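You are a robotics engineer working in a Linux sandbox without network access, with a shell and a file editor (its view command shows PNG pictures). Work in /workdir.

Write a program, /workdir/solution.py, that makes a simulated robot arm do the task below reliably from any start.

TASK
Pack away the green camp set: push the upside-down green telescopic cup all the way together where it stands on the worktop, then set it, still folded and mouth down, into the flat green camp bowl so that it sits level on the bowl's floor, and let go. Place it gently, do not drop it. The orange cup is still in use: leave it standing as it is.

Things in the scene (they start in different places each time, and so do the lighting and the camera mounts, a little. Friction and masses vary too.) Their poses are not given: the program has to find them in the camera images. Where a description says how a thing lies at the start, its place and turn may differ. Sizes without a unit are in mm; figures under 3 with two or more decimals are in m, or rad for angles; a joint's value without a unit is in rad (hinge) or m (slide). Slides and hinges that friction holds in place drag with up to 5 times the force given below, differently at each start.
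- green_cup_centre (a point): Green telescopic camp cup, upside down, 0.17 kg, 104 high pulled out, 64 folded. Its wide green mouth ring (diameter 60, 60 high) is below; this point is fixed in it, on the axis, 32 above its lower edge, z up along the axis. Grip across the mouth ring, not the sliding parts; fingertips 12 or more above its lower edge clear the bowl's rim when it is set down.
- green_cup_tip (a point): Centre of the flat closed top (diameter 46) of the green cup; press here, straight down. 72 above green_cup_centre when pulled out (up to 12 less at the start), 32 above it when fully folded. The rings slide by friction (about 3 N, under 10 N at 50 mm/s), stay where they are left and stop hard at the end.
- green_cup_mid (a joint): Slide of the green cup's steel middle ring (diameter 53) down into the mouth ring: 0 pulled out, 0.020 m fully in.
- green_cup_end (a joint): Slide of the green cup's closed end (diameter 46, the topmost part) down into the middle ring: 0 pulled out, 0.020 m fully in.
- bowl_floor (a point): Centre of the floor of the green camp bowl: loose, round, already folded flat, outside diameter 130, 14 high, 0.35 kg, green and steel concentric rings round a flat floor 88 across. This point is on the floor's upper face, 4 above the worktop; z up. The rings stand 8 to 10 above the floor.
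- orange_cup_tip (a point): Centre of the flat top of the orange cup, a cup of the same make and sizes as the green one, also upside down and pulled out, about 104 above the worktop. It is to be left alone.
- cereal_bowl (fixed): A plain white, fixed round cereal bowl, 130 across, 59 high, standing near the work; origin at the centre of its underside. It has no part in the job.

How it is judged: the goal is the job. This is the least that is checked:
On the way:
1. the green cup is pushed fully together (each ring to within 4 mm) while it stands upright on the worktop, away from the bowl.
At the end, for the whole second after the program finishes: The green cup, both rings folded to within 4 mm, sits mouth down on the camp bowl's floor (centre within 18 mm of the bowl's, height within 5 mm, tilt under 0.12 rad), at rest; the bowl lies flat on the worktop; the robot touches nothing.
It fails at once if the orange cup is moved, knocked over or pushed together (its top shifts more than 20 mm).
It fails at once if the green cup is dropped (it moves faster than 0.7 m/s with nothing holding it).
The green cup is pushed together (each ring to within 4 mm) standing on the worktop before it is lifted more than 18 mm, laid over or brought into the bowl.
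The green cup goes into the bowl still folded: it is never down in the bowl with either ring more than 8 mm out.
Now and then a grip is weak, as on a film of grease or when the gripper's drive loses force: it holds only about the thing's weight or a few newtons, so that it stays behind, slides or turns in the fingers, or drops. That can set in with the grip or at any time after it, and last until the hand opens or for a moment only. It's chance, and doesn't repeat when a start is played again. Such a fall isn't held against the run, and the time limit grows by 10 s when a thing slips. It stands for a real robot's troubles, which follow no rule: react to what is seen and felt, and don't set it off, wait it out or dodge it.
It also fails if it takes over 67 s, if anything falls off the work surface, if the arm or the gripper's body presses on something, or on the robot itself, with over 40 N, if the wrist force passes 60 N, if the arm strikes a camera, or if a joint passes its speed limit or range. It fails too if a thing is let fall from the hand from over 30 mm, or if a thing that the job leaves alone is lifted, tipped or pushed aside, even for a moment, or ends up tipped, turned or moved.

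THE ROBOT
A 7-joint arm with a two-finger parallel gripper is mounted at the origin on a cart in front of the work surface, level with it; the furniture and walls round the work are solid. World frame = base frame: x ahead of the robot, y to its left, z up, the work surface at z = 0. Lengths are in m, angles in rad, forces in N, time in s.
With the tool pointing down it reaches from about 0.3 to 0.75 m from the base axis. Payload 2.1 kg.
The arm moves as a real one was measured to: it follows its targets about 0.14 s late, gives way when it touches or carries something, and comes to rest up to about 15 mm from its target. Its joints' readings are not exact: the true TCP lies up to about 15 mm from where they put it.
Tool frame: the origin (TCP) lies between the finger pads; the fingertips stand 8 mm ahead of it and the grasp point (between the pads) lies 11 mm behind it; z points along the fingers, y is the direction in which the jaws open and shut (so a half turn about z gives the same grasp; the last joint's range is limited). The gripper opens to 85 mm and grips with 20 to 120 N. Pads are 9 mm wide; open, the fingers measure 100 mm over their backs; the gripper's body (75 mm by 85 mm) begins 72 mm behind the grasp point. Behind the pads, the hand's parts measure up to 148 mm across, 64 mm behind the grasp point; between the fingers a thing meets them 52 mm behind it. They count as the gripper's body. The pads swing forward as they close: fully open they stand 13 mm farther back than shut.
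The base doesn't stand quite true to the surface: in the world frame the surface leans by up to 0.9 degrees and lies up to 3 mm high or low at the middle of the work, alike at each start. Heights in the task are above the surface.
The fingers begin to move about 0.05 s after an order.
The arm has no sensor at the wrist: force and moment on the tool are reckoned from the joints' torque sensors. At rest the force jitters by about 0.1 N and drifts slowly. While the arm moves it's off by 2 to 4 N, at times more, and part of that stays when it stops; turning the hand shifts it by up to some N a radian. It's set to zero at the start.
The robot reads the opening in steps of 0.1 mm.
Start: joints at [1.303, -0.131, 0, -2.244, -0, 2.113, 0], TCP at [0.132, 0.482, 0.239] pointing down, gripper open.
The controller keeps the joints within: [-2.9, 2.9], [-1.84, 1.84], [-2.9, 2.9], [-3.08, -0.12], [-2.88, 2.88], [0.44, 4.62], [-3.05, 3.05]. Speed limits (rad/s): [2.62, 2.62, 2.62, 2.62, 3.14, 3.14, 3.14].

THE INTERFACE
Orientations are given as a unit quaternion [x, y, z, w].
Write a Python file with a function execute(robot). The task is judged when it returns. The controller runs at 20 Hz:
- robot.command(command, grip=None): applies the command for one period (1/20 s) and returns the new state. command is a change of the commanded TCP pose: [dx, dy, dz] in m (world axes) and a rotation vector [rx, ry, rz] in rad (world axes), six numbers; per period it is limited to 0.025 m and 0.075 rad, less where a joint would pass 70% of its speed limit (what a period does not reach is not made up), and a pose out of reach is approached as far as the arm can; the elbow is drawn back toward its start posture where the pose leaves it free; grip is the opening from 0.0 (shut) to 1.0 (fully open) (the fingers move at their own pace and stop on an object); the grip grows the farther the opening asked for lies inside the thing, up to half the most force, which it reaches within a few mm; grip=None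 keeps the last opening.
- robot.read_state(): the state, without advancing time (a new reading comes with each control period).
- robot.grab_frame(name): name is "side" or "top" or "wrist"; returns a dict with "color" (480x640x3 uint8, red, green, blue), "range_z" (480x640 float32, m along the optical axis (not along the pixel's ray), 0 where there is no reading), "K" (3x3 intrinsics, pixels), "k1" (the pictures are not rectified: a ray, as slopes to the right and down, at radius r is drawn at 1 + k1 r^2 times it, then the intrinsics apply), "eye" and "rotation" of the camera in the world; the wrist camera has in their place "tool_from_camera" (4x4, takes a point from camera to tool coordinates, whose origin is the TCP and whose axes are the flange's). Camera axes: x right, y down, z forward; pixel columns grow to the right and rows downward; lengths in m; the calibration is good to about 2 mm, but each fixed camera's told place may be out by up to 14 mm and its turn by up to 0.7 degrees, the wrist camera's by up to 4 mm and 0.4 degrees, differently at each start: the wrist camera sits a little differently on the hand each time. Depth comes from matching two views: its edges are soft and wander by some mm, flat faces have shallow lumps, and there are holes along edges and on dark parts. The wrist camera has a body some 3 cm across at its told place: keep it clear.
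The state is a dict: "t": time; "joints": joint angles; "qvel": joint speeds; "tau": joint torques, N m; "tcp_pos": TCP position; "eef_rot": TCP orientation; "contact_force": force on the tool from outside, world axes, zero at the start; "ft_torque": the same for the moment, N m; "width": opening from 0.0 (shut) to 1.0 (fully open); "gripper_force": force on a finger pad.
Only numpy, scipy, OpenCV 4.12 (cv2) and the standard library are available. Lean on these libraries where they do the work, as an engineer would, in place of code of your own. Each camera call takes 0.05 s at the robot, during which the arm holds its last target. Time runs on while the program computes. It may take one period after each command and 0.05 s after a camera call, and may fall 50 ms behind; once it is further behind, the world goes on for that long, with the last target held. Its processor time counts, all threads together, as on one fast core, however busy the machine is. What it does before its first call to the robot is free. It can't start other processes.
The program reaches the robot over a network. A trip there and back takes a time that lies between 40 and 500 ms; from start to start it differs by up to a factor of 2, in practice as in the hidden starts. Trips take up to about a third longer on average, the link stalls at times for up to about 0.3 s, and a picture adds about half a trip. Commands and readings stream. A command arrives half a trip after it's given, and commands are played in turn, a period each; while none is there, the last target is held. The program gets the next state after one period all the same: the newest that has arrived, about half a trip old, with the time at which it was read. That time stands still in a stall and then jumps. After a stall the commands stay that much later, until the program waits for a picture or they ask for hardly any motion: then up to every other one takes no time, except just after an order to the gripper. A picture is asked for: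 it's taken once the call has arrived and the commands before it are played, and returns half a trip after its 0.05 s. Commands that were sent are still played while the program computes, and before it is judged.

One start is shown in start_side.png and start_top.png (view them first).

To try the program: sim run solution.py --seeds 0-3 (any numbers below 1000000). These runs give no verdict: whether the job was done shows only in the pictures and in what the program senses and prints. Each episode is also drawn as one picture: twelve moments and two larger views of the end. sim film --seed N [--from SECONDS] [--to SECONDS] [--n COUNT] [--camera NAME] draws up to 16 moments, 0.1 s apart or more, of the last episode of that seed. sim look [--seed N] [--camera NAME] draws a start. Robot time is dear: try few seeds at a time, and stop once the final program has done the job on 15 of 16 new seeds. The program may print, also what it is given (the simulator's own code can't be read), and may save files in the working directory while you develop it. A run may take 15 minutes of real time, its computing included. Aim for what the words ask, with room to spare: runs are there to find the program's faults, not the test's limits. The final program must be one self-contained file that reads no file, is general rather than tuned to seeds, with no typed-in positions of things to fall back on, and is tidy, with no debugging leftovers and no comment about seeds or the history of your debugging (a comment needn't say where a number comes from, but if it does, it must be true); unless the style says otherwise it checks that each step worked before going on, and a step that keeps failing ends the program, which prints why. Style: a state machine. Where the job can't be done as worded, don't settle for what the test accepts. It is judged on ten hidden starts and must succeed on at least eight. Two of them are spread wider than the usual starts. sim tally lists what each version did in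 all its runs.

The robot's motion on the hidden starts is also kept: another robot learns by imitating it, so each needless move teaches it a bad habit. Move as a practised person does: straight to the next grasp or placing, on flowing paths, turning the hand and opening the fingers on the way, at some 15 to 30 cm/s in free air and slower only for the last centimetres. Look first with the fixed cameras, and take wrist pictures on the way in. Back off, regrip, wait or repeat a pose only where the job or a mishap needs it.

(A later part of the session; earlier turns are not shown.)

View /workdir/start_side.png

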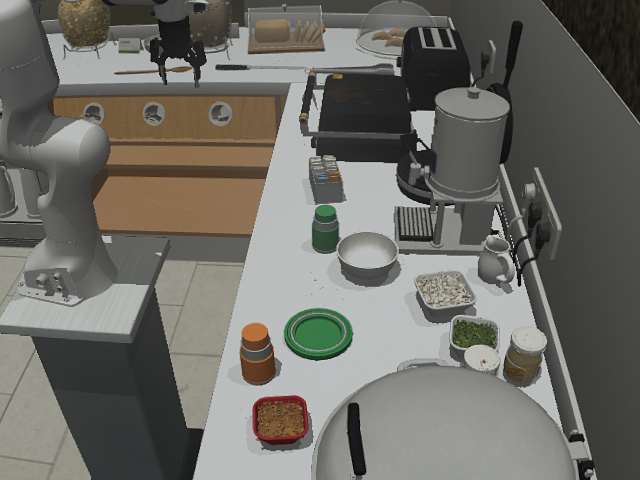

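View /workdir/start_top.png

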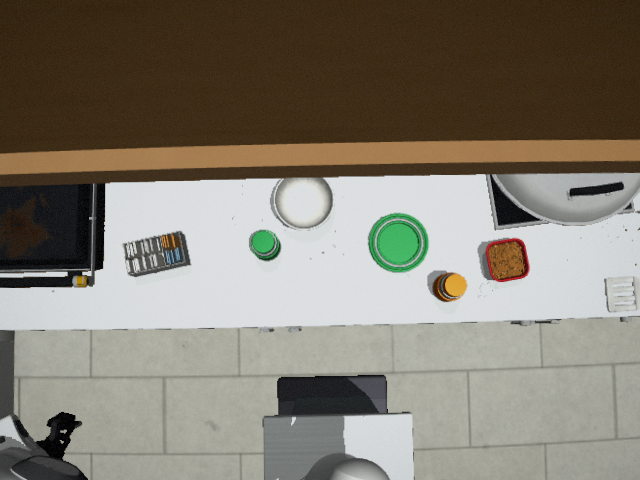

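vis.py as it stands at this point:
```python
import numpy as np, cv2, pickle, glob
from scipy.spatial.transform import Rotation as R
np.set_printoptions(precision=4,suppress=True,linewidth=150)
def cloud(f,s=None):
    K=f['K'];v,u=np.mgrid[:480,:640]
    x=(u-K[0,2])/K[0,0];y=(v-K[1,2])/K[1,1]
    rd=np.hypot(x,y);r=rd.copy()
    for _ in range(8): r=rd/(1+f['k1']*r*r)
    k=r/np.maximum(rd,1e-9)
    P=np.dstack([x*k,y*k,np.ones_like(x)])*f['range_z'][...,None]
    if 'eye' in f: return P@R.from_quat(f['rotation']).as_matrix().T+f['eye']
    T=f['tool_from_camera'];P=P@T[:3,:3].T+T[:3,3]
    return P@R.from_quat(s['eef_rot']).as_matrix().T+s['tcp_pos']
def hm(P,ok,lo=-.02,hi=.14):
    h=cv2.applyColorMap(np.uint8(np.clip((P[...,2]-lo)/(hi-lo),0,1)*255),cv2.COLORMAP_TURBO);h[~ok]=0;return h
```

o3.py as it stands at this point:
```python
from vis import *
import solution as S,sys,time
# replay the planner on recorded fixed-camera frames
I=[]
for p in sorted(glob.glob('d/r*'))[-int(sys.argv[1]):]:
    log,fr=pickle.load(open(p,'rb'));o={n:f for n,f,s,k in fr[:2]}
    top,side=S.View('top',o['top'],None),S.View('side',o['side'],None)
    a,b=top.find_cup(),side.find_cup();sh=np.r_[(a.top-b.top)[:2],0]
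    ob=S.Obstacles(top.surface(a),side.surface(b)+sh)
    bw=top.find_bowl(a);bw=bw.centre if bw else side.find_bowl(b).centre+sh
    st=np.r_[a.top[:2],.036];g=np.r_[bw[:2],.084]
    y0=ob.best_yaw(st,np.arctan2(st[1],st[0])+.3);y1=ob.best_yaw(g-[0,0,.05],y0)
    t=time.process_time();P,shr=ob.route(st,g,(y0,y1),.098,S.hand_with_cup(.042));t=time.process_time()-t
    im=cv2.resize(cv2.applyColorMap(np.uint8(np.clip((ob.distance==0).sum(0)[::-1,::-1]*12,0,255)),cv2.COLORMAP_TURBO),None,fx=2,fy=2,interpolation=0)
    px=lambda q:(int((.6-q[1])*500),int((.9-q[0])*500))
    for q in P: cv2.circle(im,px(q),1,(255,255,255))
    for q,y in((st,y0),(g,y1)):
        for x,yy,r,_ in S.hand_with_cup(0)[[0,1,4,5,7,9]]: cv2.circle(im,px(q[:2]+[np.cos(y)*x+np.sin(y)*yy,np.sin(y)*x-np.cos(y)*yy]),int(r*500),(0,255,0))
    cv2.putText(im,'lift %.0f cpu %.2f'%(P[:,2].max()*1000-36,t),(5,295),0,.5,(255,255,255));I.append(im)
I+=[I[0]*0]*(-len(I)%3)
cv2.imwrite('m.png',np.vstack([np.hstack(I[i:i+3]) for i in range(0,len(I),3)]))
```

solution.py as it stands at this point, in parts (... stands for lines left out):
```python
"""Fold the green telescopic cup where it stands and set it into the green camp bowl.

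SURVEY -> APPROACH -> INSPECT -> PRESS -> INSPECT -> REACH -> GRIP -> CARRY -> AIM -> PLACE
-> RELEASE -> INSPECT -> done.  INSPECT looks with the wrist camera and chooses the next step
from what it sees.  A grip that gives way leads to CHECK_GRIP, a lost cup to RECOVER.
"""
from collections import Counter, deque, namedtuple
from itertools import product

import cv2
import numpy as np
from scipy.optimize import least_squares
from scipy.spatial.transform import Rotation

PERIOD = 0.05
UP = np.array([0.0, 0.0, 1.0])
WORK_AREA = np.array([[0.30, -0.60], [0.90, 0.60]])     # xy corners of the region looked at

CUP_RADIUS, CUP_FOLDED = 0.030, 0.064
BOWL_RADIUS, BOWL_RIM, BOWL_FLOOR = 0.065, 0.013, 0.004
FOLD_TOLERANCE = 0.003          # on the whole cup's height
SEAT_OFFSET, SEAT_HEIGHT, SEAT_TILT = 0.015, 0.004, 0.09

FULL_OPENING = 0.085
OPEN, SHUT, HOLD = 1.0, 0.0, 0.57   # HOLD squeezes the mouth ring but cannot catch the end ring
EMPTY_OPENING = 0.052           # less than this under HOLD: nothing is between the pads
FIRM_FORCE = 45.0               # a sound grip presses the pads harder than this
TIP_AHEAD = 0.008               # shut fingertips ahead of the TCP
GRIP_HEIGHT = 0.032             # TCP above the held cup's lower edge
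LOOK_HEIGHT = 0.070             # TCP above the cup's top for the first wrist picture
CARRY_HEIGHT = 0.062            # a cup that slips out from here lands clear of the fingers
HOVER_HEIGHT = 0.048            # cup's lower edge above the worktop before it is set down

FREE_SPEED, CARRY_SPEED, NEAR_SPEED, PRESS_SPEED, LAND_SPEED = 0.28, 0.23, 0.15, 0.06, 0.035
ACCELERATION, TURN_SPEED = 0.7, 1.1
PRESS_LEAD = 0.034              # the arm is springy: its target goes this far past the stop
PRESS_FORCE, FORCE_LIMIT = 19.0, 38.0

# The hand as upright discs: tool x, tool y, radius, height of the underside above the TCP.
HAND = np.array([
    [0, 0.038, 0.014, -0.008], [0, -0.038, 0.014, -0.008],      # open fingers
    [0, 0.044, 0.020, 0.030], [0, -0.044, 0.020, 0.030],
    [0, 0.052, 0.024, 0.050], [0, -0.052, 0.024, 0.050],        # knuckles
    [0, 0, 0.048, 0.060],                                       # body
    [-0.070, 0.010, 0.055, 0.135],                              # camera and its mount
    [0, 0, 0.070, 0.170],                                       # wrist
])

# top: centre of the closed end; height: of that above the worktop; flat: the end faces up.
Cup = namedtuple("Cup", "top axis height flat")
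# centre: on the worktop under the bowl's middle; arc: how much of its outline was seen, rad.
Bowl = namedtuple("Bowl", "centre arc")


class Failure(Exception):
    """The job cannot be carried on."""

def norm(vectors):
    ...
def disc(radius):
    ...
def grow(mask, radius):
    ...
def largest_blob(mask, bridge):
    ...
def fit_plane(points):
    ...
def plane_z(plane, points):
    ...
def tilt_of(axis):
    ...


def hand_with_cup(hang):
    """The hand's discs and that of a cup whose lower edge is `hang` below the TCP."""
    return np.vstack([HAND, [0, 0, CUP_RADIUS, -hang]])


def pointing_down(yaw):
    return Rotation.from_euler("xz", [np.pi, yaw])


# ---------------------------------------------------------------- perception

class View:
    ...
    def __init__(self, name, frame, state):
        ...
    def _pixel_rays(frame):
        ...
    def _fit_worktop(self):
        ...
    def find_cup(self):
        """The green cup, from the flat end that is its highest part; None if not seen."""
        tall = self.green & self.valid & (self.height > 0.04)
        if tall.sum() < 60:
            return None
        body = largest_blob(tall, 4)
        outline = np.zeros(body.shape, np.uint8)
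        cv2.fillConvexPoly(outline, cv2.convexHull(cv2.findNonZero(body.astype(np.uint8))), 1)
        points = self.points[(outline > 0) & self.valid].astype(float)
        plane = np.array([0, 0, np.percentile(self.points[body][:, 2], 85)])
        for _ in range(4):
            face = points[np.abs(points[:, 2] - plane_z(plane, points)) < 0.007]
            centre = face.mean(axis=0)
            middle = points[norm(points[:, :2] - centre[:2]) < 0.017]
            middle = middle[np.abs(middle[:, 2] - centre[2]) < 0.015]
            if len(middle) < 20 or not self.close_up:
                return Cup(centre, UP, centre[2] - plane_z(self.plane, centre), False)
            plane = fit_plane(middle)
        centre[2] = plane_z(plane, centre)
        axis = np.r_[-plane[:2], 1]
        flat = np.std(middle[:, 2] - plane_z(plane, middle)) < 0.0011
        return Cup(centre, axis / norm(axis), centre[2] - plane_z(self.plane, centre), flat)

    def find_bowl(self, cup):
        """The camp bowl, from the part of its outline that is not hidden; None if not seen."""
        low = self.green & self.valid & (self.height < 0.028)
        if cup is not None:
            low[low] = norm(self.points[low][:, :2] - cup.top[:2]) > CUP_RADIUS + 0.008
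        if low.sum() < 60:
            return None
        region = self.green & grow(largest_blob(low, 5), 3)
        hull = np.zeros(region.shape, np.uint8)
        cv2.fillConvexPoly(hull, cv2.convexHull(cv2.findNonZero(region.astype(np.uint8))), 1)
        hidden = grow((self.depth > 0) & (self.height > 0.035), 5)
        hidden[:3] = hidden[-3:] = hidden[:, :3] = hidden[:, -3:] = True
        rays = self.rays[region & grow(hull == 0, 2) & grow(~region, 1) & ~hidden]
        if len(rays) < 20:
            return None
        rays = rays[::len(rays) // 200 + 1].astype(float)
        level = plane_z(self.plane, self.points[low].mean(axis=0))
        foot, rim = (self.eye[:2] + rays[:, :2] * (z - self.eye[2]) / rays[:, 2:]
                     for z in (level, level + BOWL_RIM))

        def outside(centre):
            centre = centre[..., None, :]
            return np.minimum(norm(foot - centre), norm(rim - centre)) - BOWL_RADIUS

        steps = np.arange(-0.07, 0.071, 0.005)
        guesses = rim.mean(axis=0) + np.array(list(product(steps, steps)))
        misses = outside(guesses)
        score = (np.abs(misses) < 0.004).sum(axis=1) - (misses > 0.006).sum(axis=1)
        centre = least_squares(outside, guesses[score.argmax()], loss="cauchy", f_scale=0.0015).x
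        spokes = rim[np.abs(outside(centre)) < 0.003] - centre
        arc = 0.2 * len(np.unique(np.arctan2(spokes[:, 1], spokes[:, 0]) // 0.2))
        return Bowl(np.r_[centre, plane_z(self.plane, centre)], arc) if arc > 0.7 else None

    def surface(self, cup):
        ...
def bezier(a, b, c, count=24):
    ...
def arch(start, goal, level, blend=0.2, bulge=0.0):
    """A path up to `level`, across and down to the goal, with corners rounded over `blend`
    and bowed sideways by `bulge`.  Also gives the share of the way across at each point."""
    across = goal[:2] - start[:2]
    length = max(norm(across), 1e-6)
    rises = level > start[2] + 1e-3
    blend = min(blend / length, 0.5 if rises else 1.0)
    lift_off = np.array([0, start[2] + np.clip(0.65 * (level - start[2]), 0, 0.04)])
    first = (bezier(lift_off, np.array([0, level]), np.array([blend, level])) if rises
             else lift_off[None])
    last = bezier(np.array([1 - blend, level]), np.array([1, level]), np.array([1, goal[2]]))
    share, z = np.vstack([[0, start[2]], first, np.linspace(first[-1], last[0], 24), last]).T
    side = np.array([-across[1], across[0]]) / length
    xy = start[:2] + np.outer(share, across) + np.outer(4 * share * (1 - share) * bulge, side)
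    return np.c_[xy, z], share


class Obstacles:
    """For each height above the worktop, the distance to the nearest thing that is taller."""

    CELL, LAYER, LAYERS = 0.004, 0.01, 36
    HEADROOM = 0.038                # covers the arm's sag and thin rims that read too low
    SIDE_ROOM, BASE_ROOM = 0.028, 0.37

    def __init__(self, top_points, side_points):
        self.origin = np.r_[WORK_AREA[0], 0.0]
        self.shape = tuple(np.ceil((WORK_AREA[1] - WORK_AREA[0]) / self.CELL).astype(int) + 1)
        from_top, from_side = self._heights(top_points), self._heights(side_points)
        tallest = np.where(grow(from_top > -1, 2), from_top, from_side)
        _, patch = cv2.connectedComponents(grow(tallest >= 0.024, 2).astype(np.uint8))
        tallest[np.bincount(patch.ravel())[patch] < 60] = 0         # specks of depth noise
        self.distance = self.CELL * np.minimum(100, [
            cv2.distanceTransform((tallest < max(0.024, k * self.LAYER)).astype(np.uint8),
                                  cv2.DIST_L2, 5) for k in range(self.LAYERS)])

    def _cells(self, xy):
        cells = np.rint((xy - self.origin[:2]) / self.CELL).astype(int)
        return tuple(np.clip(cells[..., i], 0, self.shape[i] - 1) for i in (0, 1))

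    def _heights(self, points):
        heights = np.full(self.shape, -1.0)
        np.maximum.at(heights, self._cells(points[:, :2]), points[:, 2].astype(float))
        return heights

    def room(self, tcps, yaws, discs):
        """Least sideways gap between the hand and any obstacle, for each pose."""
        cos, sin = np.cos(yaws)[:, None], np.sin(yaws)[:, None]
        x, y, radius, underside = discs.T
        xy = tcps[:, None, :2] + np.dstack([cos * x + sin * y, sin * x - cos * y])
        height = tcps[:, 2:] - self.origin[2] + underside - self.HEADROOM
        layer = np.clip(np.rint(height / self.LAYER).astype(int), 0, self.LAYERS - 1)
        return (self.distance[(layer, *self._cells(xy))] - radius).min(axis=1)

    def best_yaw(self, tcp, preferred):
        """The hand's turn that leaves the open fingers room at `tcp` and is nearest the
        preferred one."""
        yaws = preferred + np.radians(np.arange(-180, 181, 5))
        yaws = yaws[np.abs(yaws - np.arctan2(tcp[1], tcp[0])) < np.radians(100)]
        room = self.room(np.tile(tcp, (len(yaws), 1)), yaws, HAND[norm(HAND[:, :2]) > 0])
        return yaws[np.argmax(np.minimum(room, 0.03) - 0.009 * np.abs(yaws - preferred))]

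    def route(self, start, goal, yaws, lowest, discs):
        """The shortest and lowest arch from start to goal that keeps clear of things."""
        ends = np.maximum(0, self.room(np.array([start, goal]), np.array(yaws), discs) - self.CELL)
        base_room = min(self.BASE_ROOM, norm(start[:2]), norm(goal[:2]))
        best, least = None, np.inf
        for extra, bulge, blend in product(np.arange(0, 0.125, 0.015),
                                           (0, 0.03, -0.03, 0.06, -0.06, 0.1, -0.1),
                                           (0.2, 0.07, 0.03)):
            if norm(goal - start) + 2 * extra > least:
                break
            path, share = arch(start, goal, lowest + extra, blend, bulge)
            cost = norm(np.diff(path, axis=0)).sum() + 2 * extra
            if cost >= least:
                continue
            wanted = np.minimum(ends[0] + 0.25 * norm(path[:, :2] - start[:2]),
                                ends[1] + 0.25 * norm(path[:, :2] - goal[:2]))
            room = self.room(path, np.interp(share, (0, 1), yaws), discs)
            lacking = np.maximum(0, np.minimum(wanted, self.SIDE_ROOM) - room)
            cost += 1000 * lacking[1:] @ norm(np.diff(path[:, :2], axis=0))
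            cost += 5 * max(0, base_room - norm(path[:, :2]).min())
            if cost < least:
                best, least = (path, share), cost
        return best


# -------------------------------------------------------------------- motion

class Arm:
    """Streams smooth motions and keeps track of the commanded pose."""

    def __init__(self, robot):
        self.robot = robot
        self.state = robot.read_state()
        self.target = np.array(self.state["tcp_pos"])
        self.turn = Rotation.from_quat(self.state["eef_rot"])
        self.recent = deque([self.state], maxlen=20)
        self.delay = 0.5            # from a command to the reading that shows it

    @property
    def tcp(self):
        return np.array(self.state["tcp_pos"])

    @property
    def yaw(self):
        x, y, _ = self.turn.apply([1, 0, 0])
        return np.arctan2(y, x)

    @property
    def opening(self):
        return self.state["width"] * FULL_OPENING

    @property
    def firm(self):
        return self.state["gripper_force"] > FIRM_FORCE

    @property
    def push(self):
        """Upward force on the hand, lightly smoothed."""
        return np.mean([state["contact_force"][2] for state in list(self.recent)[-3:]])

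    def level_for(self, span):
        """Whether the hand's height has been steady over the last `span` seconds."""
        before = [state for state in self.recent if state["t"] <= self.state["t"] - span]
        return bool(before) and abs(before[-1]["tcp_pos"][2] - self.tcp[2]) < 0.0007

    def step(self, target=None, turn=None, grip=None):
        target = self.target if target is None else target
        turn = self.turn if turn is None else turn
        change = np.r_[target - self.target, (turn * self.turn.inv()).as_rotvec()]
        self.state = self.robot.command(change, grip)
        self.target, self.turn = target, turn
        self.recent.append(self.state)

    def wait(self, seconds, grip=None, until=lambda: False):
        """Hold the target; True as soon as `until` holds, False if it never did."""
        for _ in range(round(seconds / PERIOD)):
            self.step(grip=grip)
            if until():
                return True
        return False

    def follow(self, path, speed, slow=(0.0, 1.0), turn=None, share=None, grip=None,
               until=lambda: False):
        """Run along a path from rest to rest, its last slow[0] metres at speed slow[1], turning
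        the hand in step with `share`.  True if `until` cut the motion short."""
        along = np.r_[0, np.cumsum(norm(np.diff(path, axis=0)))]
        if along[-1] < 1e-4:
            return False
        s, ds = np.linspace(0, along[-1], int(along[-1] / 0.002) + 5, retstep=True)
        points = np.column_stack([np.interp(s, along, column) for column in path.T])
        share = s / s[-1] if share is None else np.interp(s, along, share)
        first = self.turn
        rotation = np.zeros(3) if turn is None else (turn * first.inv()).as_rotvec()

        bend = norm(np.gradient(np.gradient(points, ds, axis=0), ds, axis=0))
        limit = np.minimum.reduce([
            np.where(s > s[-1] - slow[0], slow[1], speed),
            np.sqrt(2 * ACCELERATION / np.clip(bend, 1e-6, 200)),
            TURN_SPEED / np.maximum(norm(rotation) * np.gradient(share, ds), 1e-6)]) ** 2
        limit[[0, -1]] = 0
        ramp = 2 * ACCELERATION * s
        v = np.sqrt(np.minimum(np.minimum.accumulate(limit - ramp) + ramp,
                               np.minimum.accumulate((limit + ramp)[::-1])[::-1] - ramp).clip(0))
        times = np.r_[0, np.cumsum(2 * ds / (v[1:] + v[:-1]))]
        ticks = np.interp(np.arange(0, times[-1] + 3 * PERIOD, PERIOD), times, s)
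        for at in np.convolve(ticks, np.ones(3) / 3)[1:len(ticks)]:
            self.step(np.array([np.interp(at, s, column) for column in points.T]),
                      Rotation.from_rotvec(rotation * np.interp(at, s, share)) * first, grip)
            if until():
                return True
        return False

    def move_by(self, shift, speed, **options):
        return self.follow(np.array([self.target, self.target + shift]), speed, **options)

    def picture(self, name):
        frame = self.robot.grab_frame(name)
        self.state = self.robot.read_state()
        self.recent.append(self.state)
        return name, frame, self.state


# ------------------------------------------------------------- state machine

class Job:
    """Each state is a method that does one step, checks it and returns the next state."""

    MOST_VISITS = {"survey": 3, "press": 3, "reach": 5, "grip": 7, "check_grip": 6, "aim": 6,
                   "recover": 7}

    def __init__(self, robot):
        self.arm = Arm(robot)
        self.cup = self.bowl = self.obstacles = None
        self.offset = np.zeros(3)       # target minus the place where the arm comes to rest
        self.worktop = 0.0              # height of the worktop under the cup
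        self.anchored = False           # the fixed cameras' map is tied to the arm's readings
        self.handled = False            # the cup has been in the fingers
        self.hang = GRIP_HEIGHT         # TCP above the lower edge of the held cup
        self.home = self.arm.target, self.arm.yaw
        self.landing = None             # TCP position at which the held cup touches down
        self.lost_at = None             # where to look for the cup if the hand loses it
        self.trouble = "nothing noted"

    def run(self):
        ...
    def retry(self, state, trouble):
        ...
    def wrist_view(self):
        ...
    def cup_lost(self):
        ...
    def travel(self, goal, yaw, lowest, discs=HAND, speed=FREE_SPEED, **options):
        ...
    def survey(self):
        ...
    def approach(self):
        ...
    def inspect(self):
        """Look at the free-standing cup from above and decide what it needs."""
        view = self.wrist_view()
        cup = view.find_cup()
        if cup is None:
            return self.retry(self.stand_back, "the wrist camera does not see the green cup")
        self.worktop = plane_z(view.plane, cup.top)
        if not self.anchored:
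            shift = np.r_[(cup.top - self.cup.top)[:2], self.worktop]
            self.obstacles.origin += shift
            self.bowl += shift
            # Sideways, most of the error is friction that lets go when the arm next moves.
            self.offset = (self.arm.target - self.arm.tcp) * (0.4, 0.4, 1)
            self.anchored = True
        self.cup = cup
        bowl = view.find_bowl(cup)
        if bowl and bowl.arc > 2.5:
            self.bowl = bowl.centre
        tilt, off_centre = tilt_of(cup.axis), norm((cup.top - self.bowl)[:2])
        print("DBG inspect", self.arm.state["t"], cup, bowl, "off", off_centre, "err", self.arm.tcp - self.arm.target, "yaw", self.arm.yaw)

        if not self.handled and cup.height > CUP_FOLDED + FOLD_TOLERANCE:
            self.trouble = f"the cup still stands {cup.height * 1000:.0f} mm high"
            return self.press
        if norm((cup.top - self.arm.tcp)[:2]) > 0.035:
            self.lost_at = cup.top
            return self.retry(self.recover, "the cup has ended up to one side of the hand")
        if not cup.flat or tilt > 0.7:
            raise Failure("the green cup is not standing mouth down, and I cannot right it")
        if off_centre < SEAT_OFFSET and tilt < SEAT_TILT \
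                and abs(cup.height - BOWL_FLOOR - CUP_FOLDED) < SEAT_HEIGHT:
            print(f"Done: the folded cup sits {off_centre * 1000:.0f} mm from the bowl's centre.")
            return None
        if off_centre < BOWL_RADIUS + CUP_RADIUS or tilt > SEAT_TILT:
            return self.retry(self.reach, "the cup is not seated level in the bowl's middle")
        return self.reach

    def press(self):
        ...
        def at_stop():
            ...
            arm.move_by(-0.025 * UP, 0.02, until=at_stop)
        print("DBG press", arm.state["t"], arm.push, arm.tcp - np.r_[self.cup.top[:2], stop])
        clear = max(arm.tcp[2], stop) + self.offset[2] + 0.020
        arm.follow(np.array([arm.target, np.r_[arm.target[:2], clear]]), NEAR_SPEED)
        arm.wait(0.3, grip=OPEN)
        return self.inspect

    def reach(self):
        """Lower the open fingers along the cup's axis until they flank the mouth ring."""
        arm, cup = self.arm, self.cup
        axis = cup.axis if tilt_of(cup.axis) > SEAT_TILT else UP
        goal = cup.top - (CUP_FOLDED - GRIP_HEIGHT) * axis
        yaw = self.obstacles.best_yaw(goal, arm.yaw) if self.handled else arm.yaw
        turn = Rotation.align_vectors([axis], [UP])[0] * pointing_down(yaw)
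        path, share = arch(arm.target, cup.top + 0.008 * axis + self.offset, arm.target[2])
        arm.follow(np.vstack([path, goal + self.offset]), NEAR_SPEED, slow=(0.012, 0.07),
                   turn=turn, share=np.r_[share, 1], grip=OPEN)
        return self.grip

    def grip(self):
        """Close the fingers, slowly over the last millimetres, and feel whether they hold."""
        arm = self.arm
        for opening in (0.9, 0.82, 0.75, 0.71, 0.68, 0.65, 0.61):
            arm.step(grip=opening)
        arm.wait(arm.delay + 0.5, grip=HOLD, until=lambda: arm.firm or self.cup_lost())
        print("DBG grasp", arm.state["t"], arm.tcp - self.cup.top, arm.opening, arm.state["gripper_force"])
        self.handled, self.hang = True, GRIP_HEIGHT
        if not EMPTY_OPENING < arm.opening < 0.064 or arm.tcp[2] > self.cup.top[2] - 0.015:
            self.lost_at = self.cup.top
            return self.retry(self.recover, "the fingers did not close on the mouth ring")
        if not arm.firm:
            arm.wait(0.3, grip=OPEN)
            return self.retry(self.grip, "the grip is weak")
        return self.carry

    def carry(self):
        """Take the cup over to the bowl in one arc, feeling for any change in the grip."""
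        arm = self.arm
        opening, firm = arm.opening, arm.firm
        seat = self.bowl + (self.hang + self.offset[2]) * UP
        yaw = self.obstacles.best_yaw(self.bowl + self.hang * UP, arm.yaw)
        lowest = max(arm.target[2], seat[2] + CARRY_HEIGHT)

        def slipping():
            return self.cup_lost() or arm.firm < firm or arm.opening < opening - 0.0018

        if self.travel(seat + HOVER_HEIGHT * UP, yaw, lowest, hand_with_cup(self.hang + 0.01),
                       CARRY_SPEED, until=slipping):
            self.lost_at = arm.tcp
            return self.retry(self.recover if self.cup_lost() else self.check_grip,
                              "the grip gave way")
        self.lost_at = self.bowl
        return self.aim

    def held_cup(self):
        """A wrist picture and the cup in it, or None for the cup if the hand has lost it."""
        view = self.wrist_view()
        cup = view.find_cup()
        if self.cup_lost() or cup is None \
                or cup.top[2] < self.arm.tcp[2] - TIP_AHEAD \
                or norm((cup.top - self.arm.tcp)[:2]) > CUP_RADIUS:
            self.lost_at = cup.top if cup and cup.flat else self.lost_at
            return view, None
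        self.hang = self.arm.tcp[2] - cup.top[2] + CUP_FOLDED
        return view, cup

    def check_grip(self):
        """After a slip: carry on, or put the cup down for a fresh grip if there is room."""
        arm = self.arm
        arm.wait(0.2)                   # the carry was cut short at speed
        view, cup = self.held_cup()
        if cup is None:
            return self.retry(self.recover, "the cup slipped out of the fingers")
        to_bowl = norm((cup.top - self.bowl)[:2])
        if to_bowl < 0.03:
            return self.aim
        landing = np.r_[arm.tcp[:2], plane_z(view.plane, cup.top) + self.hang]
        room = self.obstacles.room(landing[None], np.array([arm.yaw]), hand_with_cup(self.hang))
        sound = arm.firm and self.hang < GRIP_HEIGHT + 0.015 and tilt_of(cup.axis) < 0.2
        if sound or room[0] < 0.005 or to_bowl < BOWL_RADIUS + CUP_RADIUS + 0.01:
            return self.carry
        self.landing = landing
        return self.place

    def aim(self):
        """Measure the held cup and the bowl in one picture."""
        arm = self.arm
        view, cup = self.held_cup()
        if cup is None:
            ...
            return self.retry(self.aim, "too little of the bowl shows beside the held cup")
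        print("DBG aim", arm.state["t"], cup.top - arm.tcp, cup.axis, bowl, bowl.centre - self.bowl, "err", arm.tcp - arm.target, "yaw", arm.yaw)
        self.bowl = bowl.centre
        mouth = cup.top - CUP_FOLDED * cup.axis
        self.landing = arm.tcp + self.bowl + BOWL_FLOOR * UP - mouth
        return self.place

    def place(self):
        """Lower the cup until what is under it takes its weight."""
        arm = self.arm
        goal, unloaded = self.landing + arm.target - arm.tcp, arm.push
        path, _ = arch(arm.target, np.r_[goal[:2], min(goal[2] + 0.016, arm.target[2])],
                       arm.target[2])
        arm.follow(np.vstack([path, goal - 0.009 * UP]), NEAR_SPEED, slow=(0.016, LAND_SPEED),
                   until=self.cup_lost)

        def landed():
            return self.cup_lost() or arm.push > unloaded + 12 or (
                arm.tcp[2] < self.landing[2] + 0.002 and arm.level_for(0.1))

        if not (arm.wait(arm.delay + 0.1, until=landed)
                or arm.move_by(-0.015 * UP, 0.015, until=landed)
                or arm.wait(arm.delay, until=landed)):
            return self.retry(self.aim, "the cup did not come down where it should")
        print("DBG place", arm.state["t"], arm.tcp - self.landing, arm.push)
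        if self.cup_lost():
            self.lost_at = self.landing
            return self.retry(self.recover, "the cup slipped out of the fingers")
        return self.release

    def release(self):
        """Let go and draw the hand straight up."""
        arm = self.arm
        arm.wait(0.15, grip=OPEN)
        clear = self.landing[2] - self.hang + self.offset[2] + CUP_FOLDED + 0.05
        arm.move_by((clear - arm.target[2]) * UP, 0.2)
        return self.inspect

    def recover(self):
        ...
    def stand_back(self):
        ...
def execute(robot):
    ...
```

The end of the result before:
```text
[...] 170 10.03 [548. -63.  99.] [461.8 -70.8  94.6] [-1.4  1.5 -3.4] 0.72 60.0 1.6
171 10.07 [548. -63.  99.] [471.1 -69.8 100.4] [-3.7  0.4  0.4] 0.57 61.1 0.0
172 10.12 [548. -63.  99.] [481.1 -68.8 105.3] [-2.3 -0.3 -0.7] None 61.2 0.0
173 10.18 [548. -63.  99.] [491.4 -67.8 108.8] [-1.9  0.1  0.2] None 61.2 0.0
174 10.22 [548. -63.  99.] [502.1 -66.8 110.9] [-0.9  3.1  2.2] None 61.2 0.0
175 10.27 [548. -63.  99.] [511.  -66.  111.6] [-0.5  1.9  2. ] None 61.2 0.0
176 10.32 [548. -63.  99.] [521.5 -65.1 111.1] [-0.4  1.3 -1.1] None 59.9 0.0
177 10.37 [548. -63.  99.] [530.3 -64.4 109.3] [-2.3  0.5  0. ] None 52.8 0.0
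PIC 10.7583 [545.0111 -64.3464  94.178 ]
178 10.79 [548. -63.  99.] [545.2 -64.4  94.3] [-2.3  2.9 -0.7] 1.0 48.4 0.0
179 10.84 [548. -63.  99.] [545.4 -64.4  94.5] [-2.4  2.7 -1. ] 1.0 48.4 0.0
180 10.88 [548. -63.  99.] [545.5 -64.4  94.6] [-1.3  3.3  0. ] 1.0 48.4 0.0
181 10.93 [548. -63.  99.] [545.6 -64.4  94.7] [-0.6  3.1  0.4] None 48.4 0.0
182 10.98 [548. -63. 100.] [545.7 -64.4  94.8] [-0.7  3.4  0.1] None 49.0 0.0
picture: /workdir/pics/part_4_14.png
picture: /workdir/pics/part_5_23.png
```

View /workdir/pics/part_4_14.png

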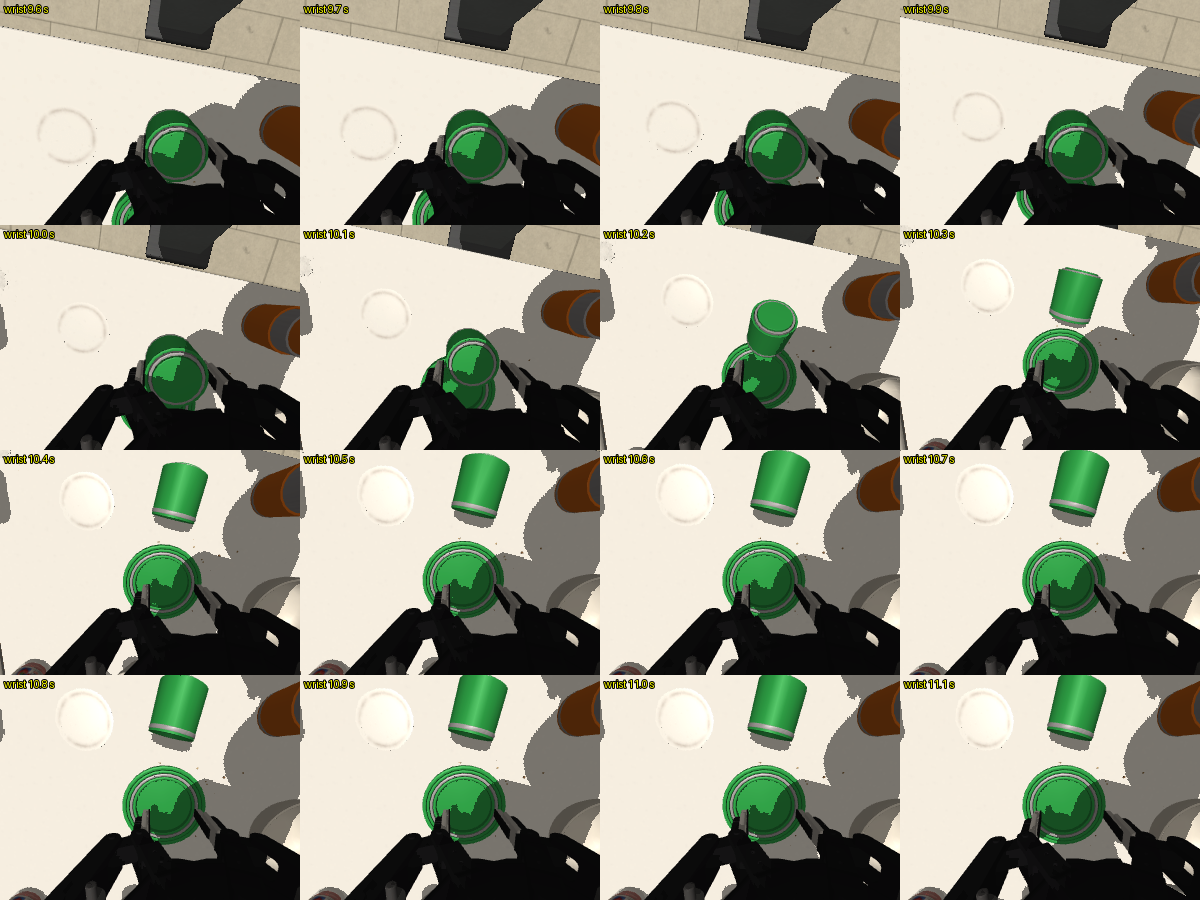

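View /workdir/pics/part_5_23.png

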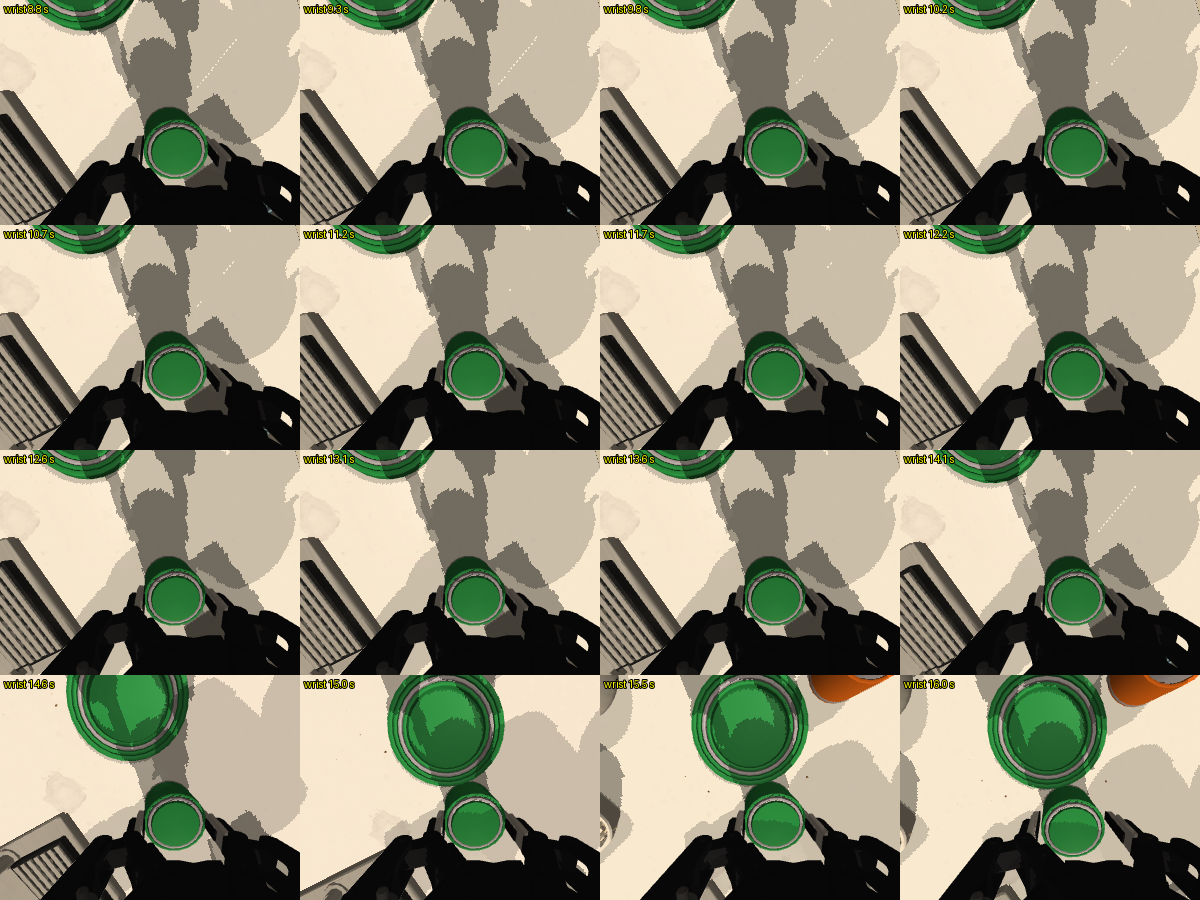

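```bash
cd /workdir; python3 -c "
from vis import *
import solution as S
log,fr=pickle.load(open('d/r1799225055151288396.pkl','rb'))
I=[]
for n,f,s,k in fr[-2:]:
    v=S.View(n,f,s);c=v.find_cup();m=v.valid&(S.norm(v.points-c.top)<.06);r,cc=np.nonzero(m);r=int(r.mean());cc=int(cc.mean())
    sl=np.s_[r-70:r+70,cc-70:cc+70]
    I.append(np.hstack([f['color'][sl][...,::-1],np.dstack([v.green[sl]*255]*3).astype('u1'),hm(np.dstack([v.height]*3),v.valid,0.02,.065)[sl]]))
cv2.imwrite('m.png',cv2.resize(np.vstack(I),None,fx=3,fy=3,interpolation=0))"
```

View /workdir/m.png

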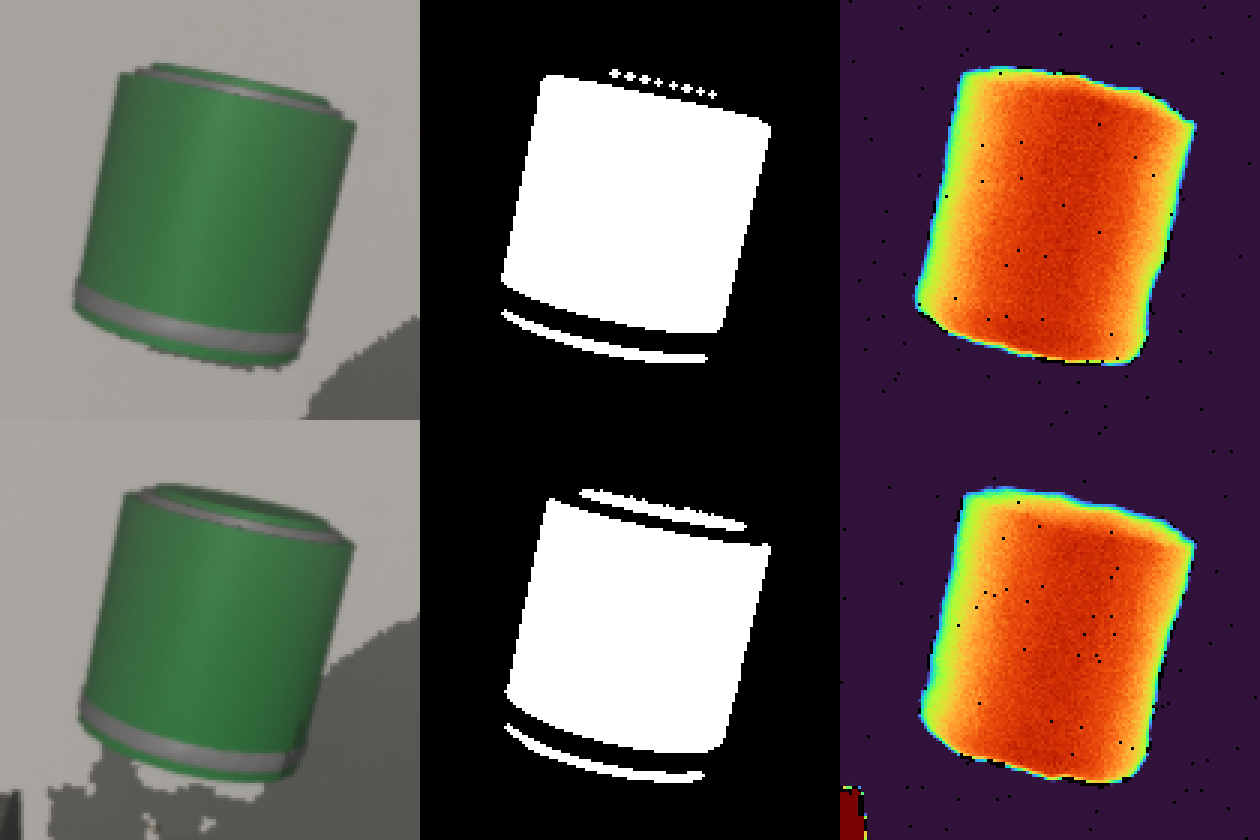

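```bash
cd /workdir; cp solution.py v1.py; python3 - <<'E'
s=open('solution.py').read()
def rep(a,b,n=1):
    global s
    assert s.count(a)==n,a
    s=s.replace(a,b)
def between(a,b,new):
    global s
    i=s.index(a);j=s.index(b,i);s=s[:i]+new+s[j:]
between("SURVEY ->",'"""\nfrom','''SURVEY -> APPROACH -> INSPECT -> PRESS -> INSPECT -> REACH -> GRIP -> CARRY -> AIM -> PLACE
-> RELEASE -> INSPECT -> done.

INSPECT (cup free) and AIM (cup held) look with the wrist camera and choose the next step from
what they see.  A lost cup leads through RECOVER back to INSPECT; one that has fallen over is
gripped from the side and goes through STAND_UP before it is carried again.
''')
between("# The hand as upright","# centre: on the",'''# The hand as discs across the tool's axis: tool x, tool y, radius, distance behind the TCP.
HAND = np.array([
    [0, 0.038, 0.014, -0.008], [0, -0.038, 0.014, -0.008],      # open fingers
    [0, 0.044, 0.020, 0.030], [0, -0.044, 0.020, 0.030],
    [0, 0.052, 0.024, 0.050], [0, -0.052, 0.024, 0.050],        # knuckles
    [0, 0, 0.048, 0.060], [0, 0, 0.048, 0.115],                 # body
    [-0.070, 0.010, 0.055, 0.135],                              # camera and its mount
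    [0, 0, 0.070, 0.170], [0, 0, 0.085, 0.260],                 # wrist
])
WRIST_BACK, WRIST_RANGE = 0.27, (0.36, 0.73)    # wrist behind the TCP; its span from the base

# top: centre of the closed end; axis: from the mouth to that end; height: of the cup above
# the worktop; sure: the picture was clear enough to tell the axis.
Cup = namedtuple("Cup", "top axis height sure")
''')
rep('''def pointing_down(yaw):
    return Rotation.from_euler("xz", [np.pi, yaw])''','''def middle_of(cup):
    return cup.top - (CUP_FOLDED - GRIP_HEIGHT) * cup.axis


def pointing_down(yaw):
    return Rotation.from_euler("xz", np.stack([np.full_like(yaw, np.pi), yaw], axis=-1))


def yaw_of(turn):
    x, y, _ = turn.apply([1, 0, 0])
    return np.arctan2(y, x)''')
rep('''        x, y, _ = self.turn.apply([1, 0, 0])
        return np.arctan2(y, x)
''','''        return yaw_of(self.turn)
''')
rep('"""The green cup, from the flat end that is its highest part; None if not seen."""','"""The green cup, from its highest part; None if it is not seen."""')
between("        centre[2] = plane_z(plane, centre)","    def find_bowl",'''        centre[2] = plane_z(plane, centre)
        axis = np.r_[-plane[:2], 1]
        flat = np.std(middle[:, 2] - plane_z(plane, middle)) < 0.0011
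        cup = Cup(centre, axis / norm(axis), centre[2] - plane_z(self.plane, centre), flat)
        return cup if flat else self._lying_cup(centre) or cup

    def _lying_cup(self, crest):
        """The cup on its side, if the surface round `crest` is curved like its wall."""
        near = self.valid & (norm(self.points - crest.astype(np.float32)) < 0.05)
        points, green = self.points[near] - crest, self.green[near]
        x, y, z = points.T
        terms = np.c_[x * x / 2, x * y, y * y / 2, x, y, np.ones(len(x))]
        core = (np.hypot(x, y) < 0.018) & (np.abs(z) < 0.015)
        xx, xy, yy, *slope, _ = fit = np.linalg.lstsq(terms[core], z[core], rcond=None)[0]
        curvature, directions = np.linalg.eigh([[xx, xy], [xy, yy]])
        if not (-2 / CUP_RADIUS < curvature[0] < -0.6 / CUP_RADIUS and abs(curvature[1]) < 12):
            return None
        across, along = directions.T
        ridge = np.r_[-across * (across @ slope) / curvature[0], 0]
        ridge[2] = fit[-1] + ridge[:2] @ slope / 2
        axis = np.r_[along, along @ slope]
        axis /= norm(axis)
        wall = (np.abs(z - terms @ fit) < 0.003) & (np.abs((points - ridge)[:, :2] @ across) < 0.015)
        station = (points[wall] - ridge) @ axis
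        halfway = np.percentile(station, (1, 99)).mean()
        steel = station[~green[wall]] - halfway     # a steel band runs round the mouth
        if len(steel) < 10:
            return None
        centre = crest + ridge + halfway * axis - CUP_RADIUS * UP
        axis *= -np.sign(np.median(steel))
        return Cup(centre + (CUP_FOLDED - GRIP_HEIGHT) * axis, axis,
                   crest[2] - plane_z(self.plane, crest), True)

''')
rep("low[low] = norm(self.points[low][:, :2] - cup.top[:2]) > CUP_RADIUS + 0.008","low[low] = norm(self.points[low] - middle_of(cup)) > 0.05 if tilt_of(cup.axis) > LYING_TILT \\\n                else norm(self.points[low][:, :2] - cup.top[:2]) > CUP_RADIUS + 0.008")
rep('''            low[low] = norm(self.points[low] - middle_of(cup)) > 0.05 if tilt_of(cup.axis) > LYING_TILT \\
                else norm(self.points[low][:, :2] - cup.top[:2]) > CUP_RADIUS + 0.008''','''            reach = CUP_RADIUS + (0.02 if tilt_of(cup.axis) > LYING_TILT else 0.008)
            low[low] = norm(self.points[low][:, :2] - middle_of(cup)[:2]) > reach''')
rep("FULL_OPENING = 0.085\n","LYING_TILT = 0.8\n\nFULL_OPENING = 0.085\n")
rep("0.015, 0.004, 0.09\n\nLYING","0.015, 0.004, 0.09\nLYING")
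between("    def room(self","    def best_yaw",'''    def room(self, tcps, turns, discs):
        """Least sideways gap between the hand and any obstacle, for each pose."""
        axes = turns.as_matrix().reshape(-1, 3, 3)
        x, y, radius, behind = discs.T
        centres = np.reshape(tcps, (-1, 1, 3)) + np.c_[x, y, -behind] @ axes.transpose(0, 2, 1)
        underside = centres[..., 2] - radius * norm(axes[:, :2, 2])[:, None]
        layer = np.rint((underside - self.origin[2] - self.HEADROOM) / self.LAYER).astype(int)
        gaps = self.distance[(layer.clip(0, self.LAYERS - 1), *self._cells(centres[..., :2]))]
        return (gaps - radius).min(axis=1)

''')
rep("self.room(np.tile(tcp, (len(yaws), 1)), yaws, HAND","self.room(tcp, pointing_down(yaws), HAND")
rep("np.maximum(0, self.room(np.array([start, goal]), np.array(yaws), discs) - self.CELL)","(self.room([start, goal], pointing_down(np.array(yaws)), discs) - self.CELL).clip(0)")
rep("np.interp(share, (0, 1), yaws), discs","pointing_down(np.interp(share, (0, 1), yaws)), discs")
rep("    def route(self",'''    def best_righting(self, cup, spot, present):
        """The hand's leaning turns for gripping a lying cup and for standing it up at `spot`."""
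        grip = middle_of(cup)
        raise_up = Rotation.align_vectors([UP], [cup.axis])[0]
        heading = np.arctan2(cup.axis[1], cup.axis[0])
        hinge = np.cross(UP, cup.axis)

        def strain(tcp, turn):
            wrist = tcp - turn.apply([0, 0, WRIST_BACK])
            twist = np.angle(np.exp(1j * (yaw_of(turn) - np.arctan2(wrist[1], wrist[0]))))
            span = norm(wrist[:2])
            return (max(0, 0.02 - self.room(tcp, turn, HAND)[0]) + 0.2 * max(0, abs(twist) - 2.1)
                    + abs(span - np.clip(span, *WRIST_RANGE)))

        options = []
        for lean, flip, swing in product(np.radians([45, 35, 55]), (0, np.pi),
                                         np.radians(np.arange(-150, 151, 30))):
            first = Rotation.from_rotvec(lean * hinge / norm(hinge)) * pointing_down(heading + flip)
            last = Rotation.from_euler("z", swing) * raise_up * first
            turning = (first * present.inv()).magnitude() + (last * first.inv()).magnitude()
            options.append((strain(grip, first) + strain(spot, last) + 0.004 * turning,
                            first, last))
        return min(options, key=lambda option: option[0])[1:]

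    def route(self''')
rep('''"check_grip": 6, "aim": 6,
                   "recover": 7}''','''"stand_up": 3, "aim": 8,
                   "recover": 8}''')
rep("        self.home =","        self.righting = None            # where and with what turn a lying cup is stood up\n        self.home =")
rep("norm((cup.top - self.arm.tcp)[:2]) > 0.035:\n            self.lost_at = cup.top","norm((middle_of(cup) - self.arm.tcp)[:2]) > 0.035:\n            self.lost_at = middle_of(cup)")
rep('''        if not cup.flat or tilt > 0.7:
            raise Failure("the green cup is not standing mouth down, and I cannot right it")
''','''        if not cup.sure:
            return self.retry(self.stand_back, "I cannot make out how the green cup lies")
        if tilt > LYING_TILT:
            return self.retry(self.reach, "the cup has fallen over")
''')
between("    def reach(self):","    def grip(self):",'''    def reach(self):
        """Lower the open fingers until they flank the mouth ring."""
        arm, cup = self.arm, self.cup
        goal, tilt = middle_of(cup), tilt_of(cup.axis)
        entry, self.righting = cup.top + 0.008 * cup.axis, None
        if tilt > LYING_TILT:
            spot = np.r_[goal[:2], goal[2] - CUP_RADIUS + GRIP_HEIGHT]
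            if norm((goal - self.bowl)[:2]) < BOWL_RADIUS + CUP_RADIUS + 0.015:
                spot = self.bowl + (BOWL_FLOOR + GRIP_HEIGHT) * UP
            turn, upright = self.obstacles.best_righting(cup, spot, arm.turn)
            entry, self.righting = goal + 0.06 * UP, (spot, upright)
        else:
            turn = pointing_down(self.obstacles.best_yaw(goal, arm.yaw) if self.handled else arm.yaw)
            if tilt > SEAT_TILT:
                turn = Rotation.align_vectors([cup.axis], [UP])[0] * turn
        path, share = arch(arm.target, entry + self.offset, arm.target[2])
        arm.follow(np.vstack([path, goal + self.offset]), NEAR_SPEED, slow=(0.012, 0.07),
                   turn=turn, share=np.r_[share, 1], grip=OPEN)
        return self.grip

''')
rep("arm.tcp - self.cup.top, arm.op","arm.tcp - middle_of(self.cup), arm.op")
rep('''        self.handled, self.hang = True, GRIP_HEIGHT
        if not EMPTY_OPENING < arm.opening < 0.064 or arm.tcp[2] > self.cup.top[2] - 0.015:
            self.lost_at = self.cup.top
''','''        self.handled, self.hang, self.lost_at = True, GRIP_HEIGHT, middle_of(self.cup)
        if not EMPTY_OPENING < arm.opening < 0.064 or arm.tcp[2] > self.lost_at[2] + 0.017:
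''')
rep('''"the grip is weak")
        return self.carry
''','''"the grip is weak")
        return self.stand_up if self.righting else self.carry

    def stand_up(self):
        """Lift a lying cup clear and swing it mouth down."""
        arm = self.arm
        self.landing, upright = self.righting
        above = self.landing + self.offset + 0.04 * UP
        arm.move_by((above[2] - arm.target[2]) * UP, NEAR_SPEED)
        arm.follow(np.array([arm.target, above + 0.005 * UP]), NEAR_SPEED, turn=upright,
                   until=self.cup_lost)
        if arm.wait(arm.delay, until=self.cup_lost):
            return self.retry(self.recover, "the cup slipped out of the fingers")
        return self.place
''')
between("            self.lost_at = arm.tcp\n            return self.retry(self.recover if","    def place(self):",'''            self.lost_at = arm.tcp
            arm.wait(0.2)
            return self.retry(self.recover if self.cup_lost() else self.aim, "the grip gave way")
        self.lost_at = self.bowl
        return self.aim

    def aim(self):
        """Measure the held cup and what is under it, and choose where it goes down."""
        arm = self.arm
        view = self.wrist_view()
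        cup = view.find_cup()
        if self.cup_lost() or cup is None or cup.top[2] < arm.tcp[2] - TIP_AHEAD \\
                or norm((middle_of(cup) - arm.tcp)[:2]) > CUP_RADIUS:
            if cup and cup.sure:
                self.lost_at = middle_of(cup)
            return self.retry(self.recover, "the cup is no longer in the fingers")
        mouth = cup.top - CUP_FOLDED * cup.axis
        self.hang = arm.tcp[2] - mouth[2]
        bowl = view.find_bowl(cup)
        print("DBG aim", arm.state["t"], cup.top - arm.tcp, cup.axis, bowl, "err", arm.tcp - arm.target, "yaw", arm.yaw)
        bowl_seen = bowl is not None and bowl.arc > 1.5
        if bowl_seen:
            self.bowl = bowl.centre
        to_bowl = norm((mouth - self.bowl)[:2])
        over_rim = mouth[2] - self.bowl[2] > BOWL_RIM + 0.005
        if to_bowl < 0.01 or (to_bowl < 0.045 and over_rim):
            if not bowl_seen:
                arm.move_by(0.025 * UP, NEAR_SPEED)
                return self.retry(self.aim, "too little of the bowl shows beside the held cup")
            self.landing = arm.tcp + self.bowl + BOWL_FLOOR * UP - mouth
            return self.place

        # Short of the bowl: a poor grip is renewed on the worktop if there is room here.
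        self.landing = np.r_[arm.tcp[:2], plane_z(view.plane, mouth) + self.hang]
        sound = arm.firm and self.hang < GRIP_HEIGHT + 0.015 and tilt_of(cup.axis) < 0.2
        room = self.obstacles.room(self.landing, arm.turn, hand_with_cup(self.hang))[0]
        if sound or room < 0.005 or to_bowl < BOWL_RADIUS + CUP_RADIUS + 0.01:
            return self.carry
        return self.place

''')
rep("""arm.push > unloaded + 12 or (
                arm.tcp[2] < self.landing[2] + 0.002 and arm.level_for(0.1))""","""arm.push > unloaded + 15 or arm.level_for(0.1) and (
                arm.tcp[2] < self.landing[2] + 0.002 or arm.push > unloaded + 8)""")
rep('''"""Let go and draw the hand straight up."""''','''"""Let go and draw the hand straight up."""''')
rep("arm.move_by((clear - arm.target[2]) * UP, 0.2)","arm.move_by((clear - arm.target[2]) * UP, 0.2, turn=pointing_down(arm.yaw))")
open('solution.py','w').write(s)
E
python3 -c "
from vis import *
import solution as S,time
log,fr=pickle.load(open('d/r1799225055151288396.pkl','rb'))
top,side=S.View('top',fr[0][1],None),S.View('side',fr[1][1],None)
a,b=top.find_cup(),side.find_cup();ob=S.Obstacles(top.surface(a),side.surface(b))
for n,f,s,k in fr[2:]:
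    v=S.View(n,f,s);c=v.find_cup();print(c,S.middle_of(c),v.find_bowl(c))
t=time.time()
for r in ob.best_righting(c,S.middle_of(c),R.from_quat(s['eef_rot'])): print(r.as_matrix())
print(time.time()-t)
"; python3 o3.py 1
```

```text
Cup(top=array([ 0.4264, -0.073 ,  0.0962]), axis=array([-0.0125, -0.0173,  0.9998]), height=np.float64(0.0944394963542907), sure=np.True_) [ 0.4268 -0.0725  0.0642] Bowl(centre=array([ 0.5723, -0.0604,  0.0045]), arc=2.6)
Cup(top=array([ 0.4302, -0.0754,  0.0664]), axis=array([-0.02  , -0.0114,  0.9997]), height=np.float64(0.06403154298864638), sure=np.True_) [ 0.4308 -0.0751  0.0344] Bowl(centre=array([ 0.5723, -0.0632,  0.005 ]), arc=1.4000000000000001)
Cup(top=array([ 0.402 , -0.0696,  0.0307]), axis=array([-0.9987,  0.048 , -0.0158]), height=np.float64(0.05858942755345177), sure=True) [ 0.4339 -0.0711  0.0312] Bowl(centre=array([ 0.5706, -0.0612,  0.0037]), arc=4.0)
Cup(top=array([ 0.4009, -0.0751,  0.0312]), axis=array([-0.9984,  0.0529, -0.0209]), height=np.float64(0.05853257991189416), sure=True) [ 0.4329 -0.0768  0.0318] Bowl(centre=array([ 0.5723, -0.0626,  0.0047]), arc=3.2)
Cup(top=array([ 0.4005, -0.076 ,  0.0316]), axis=array([-0.9991,  0.0377, -0.0208]), height=np.float64(0.058518142909820714), sure=True) [ 0.4325 -0.0772  0.0323] Bowl(centre=array([ 0.5723, -0.0624,  0.0051]), arc=2.6)
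[[ 0.8186 -0.0377  0.5732]
 [-0.0309 -0.9993 -0.0216]
 [ 0.5736 -0.     -0.8192]]
[[ 0.556  -0.0377 -0.8303]
 [-0.021  -0.9993  0.0314]
 [-0.8309  0.     -0.5564]]
0.013323307037353516
```

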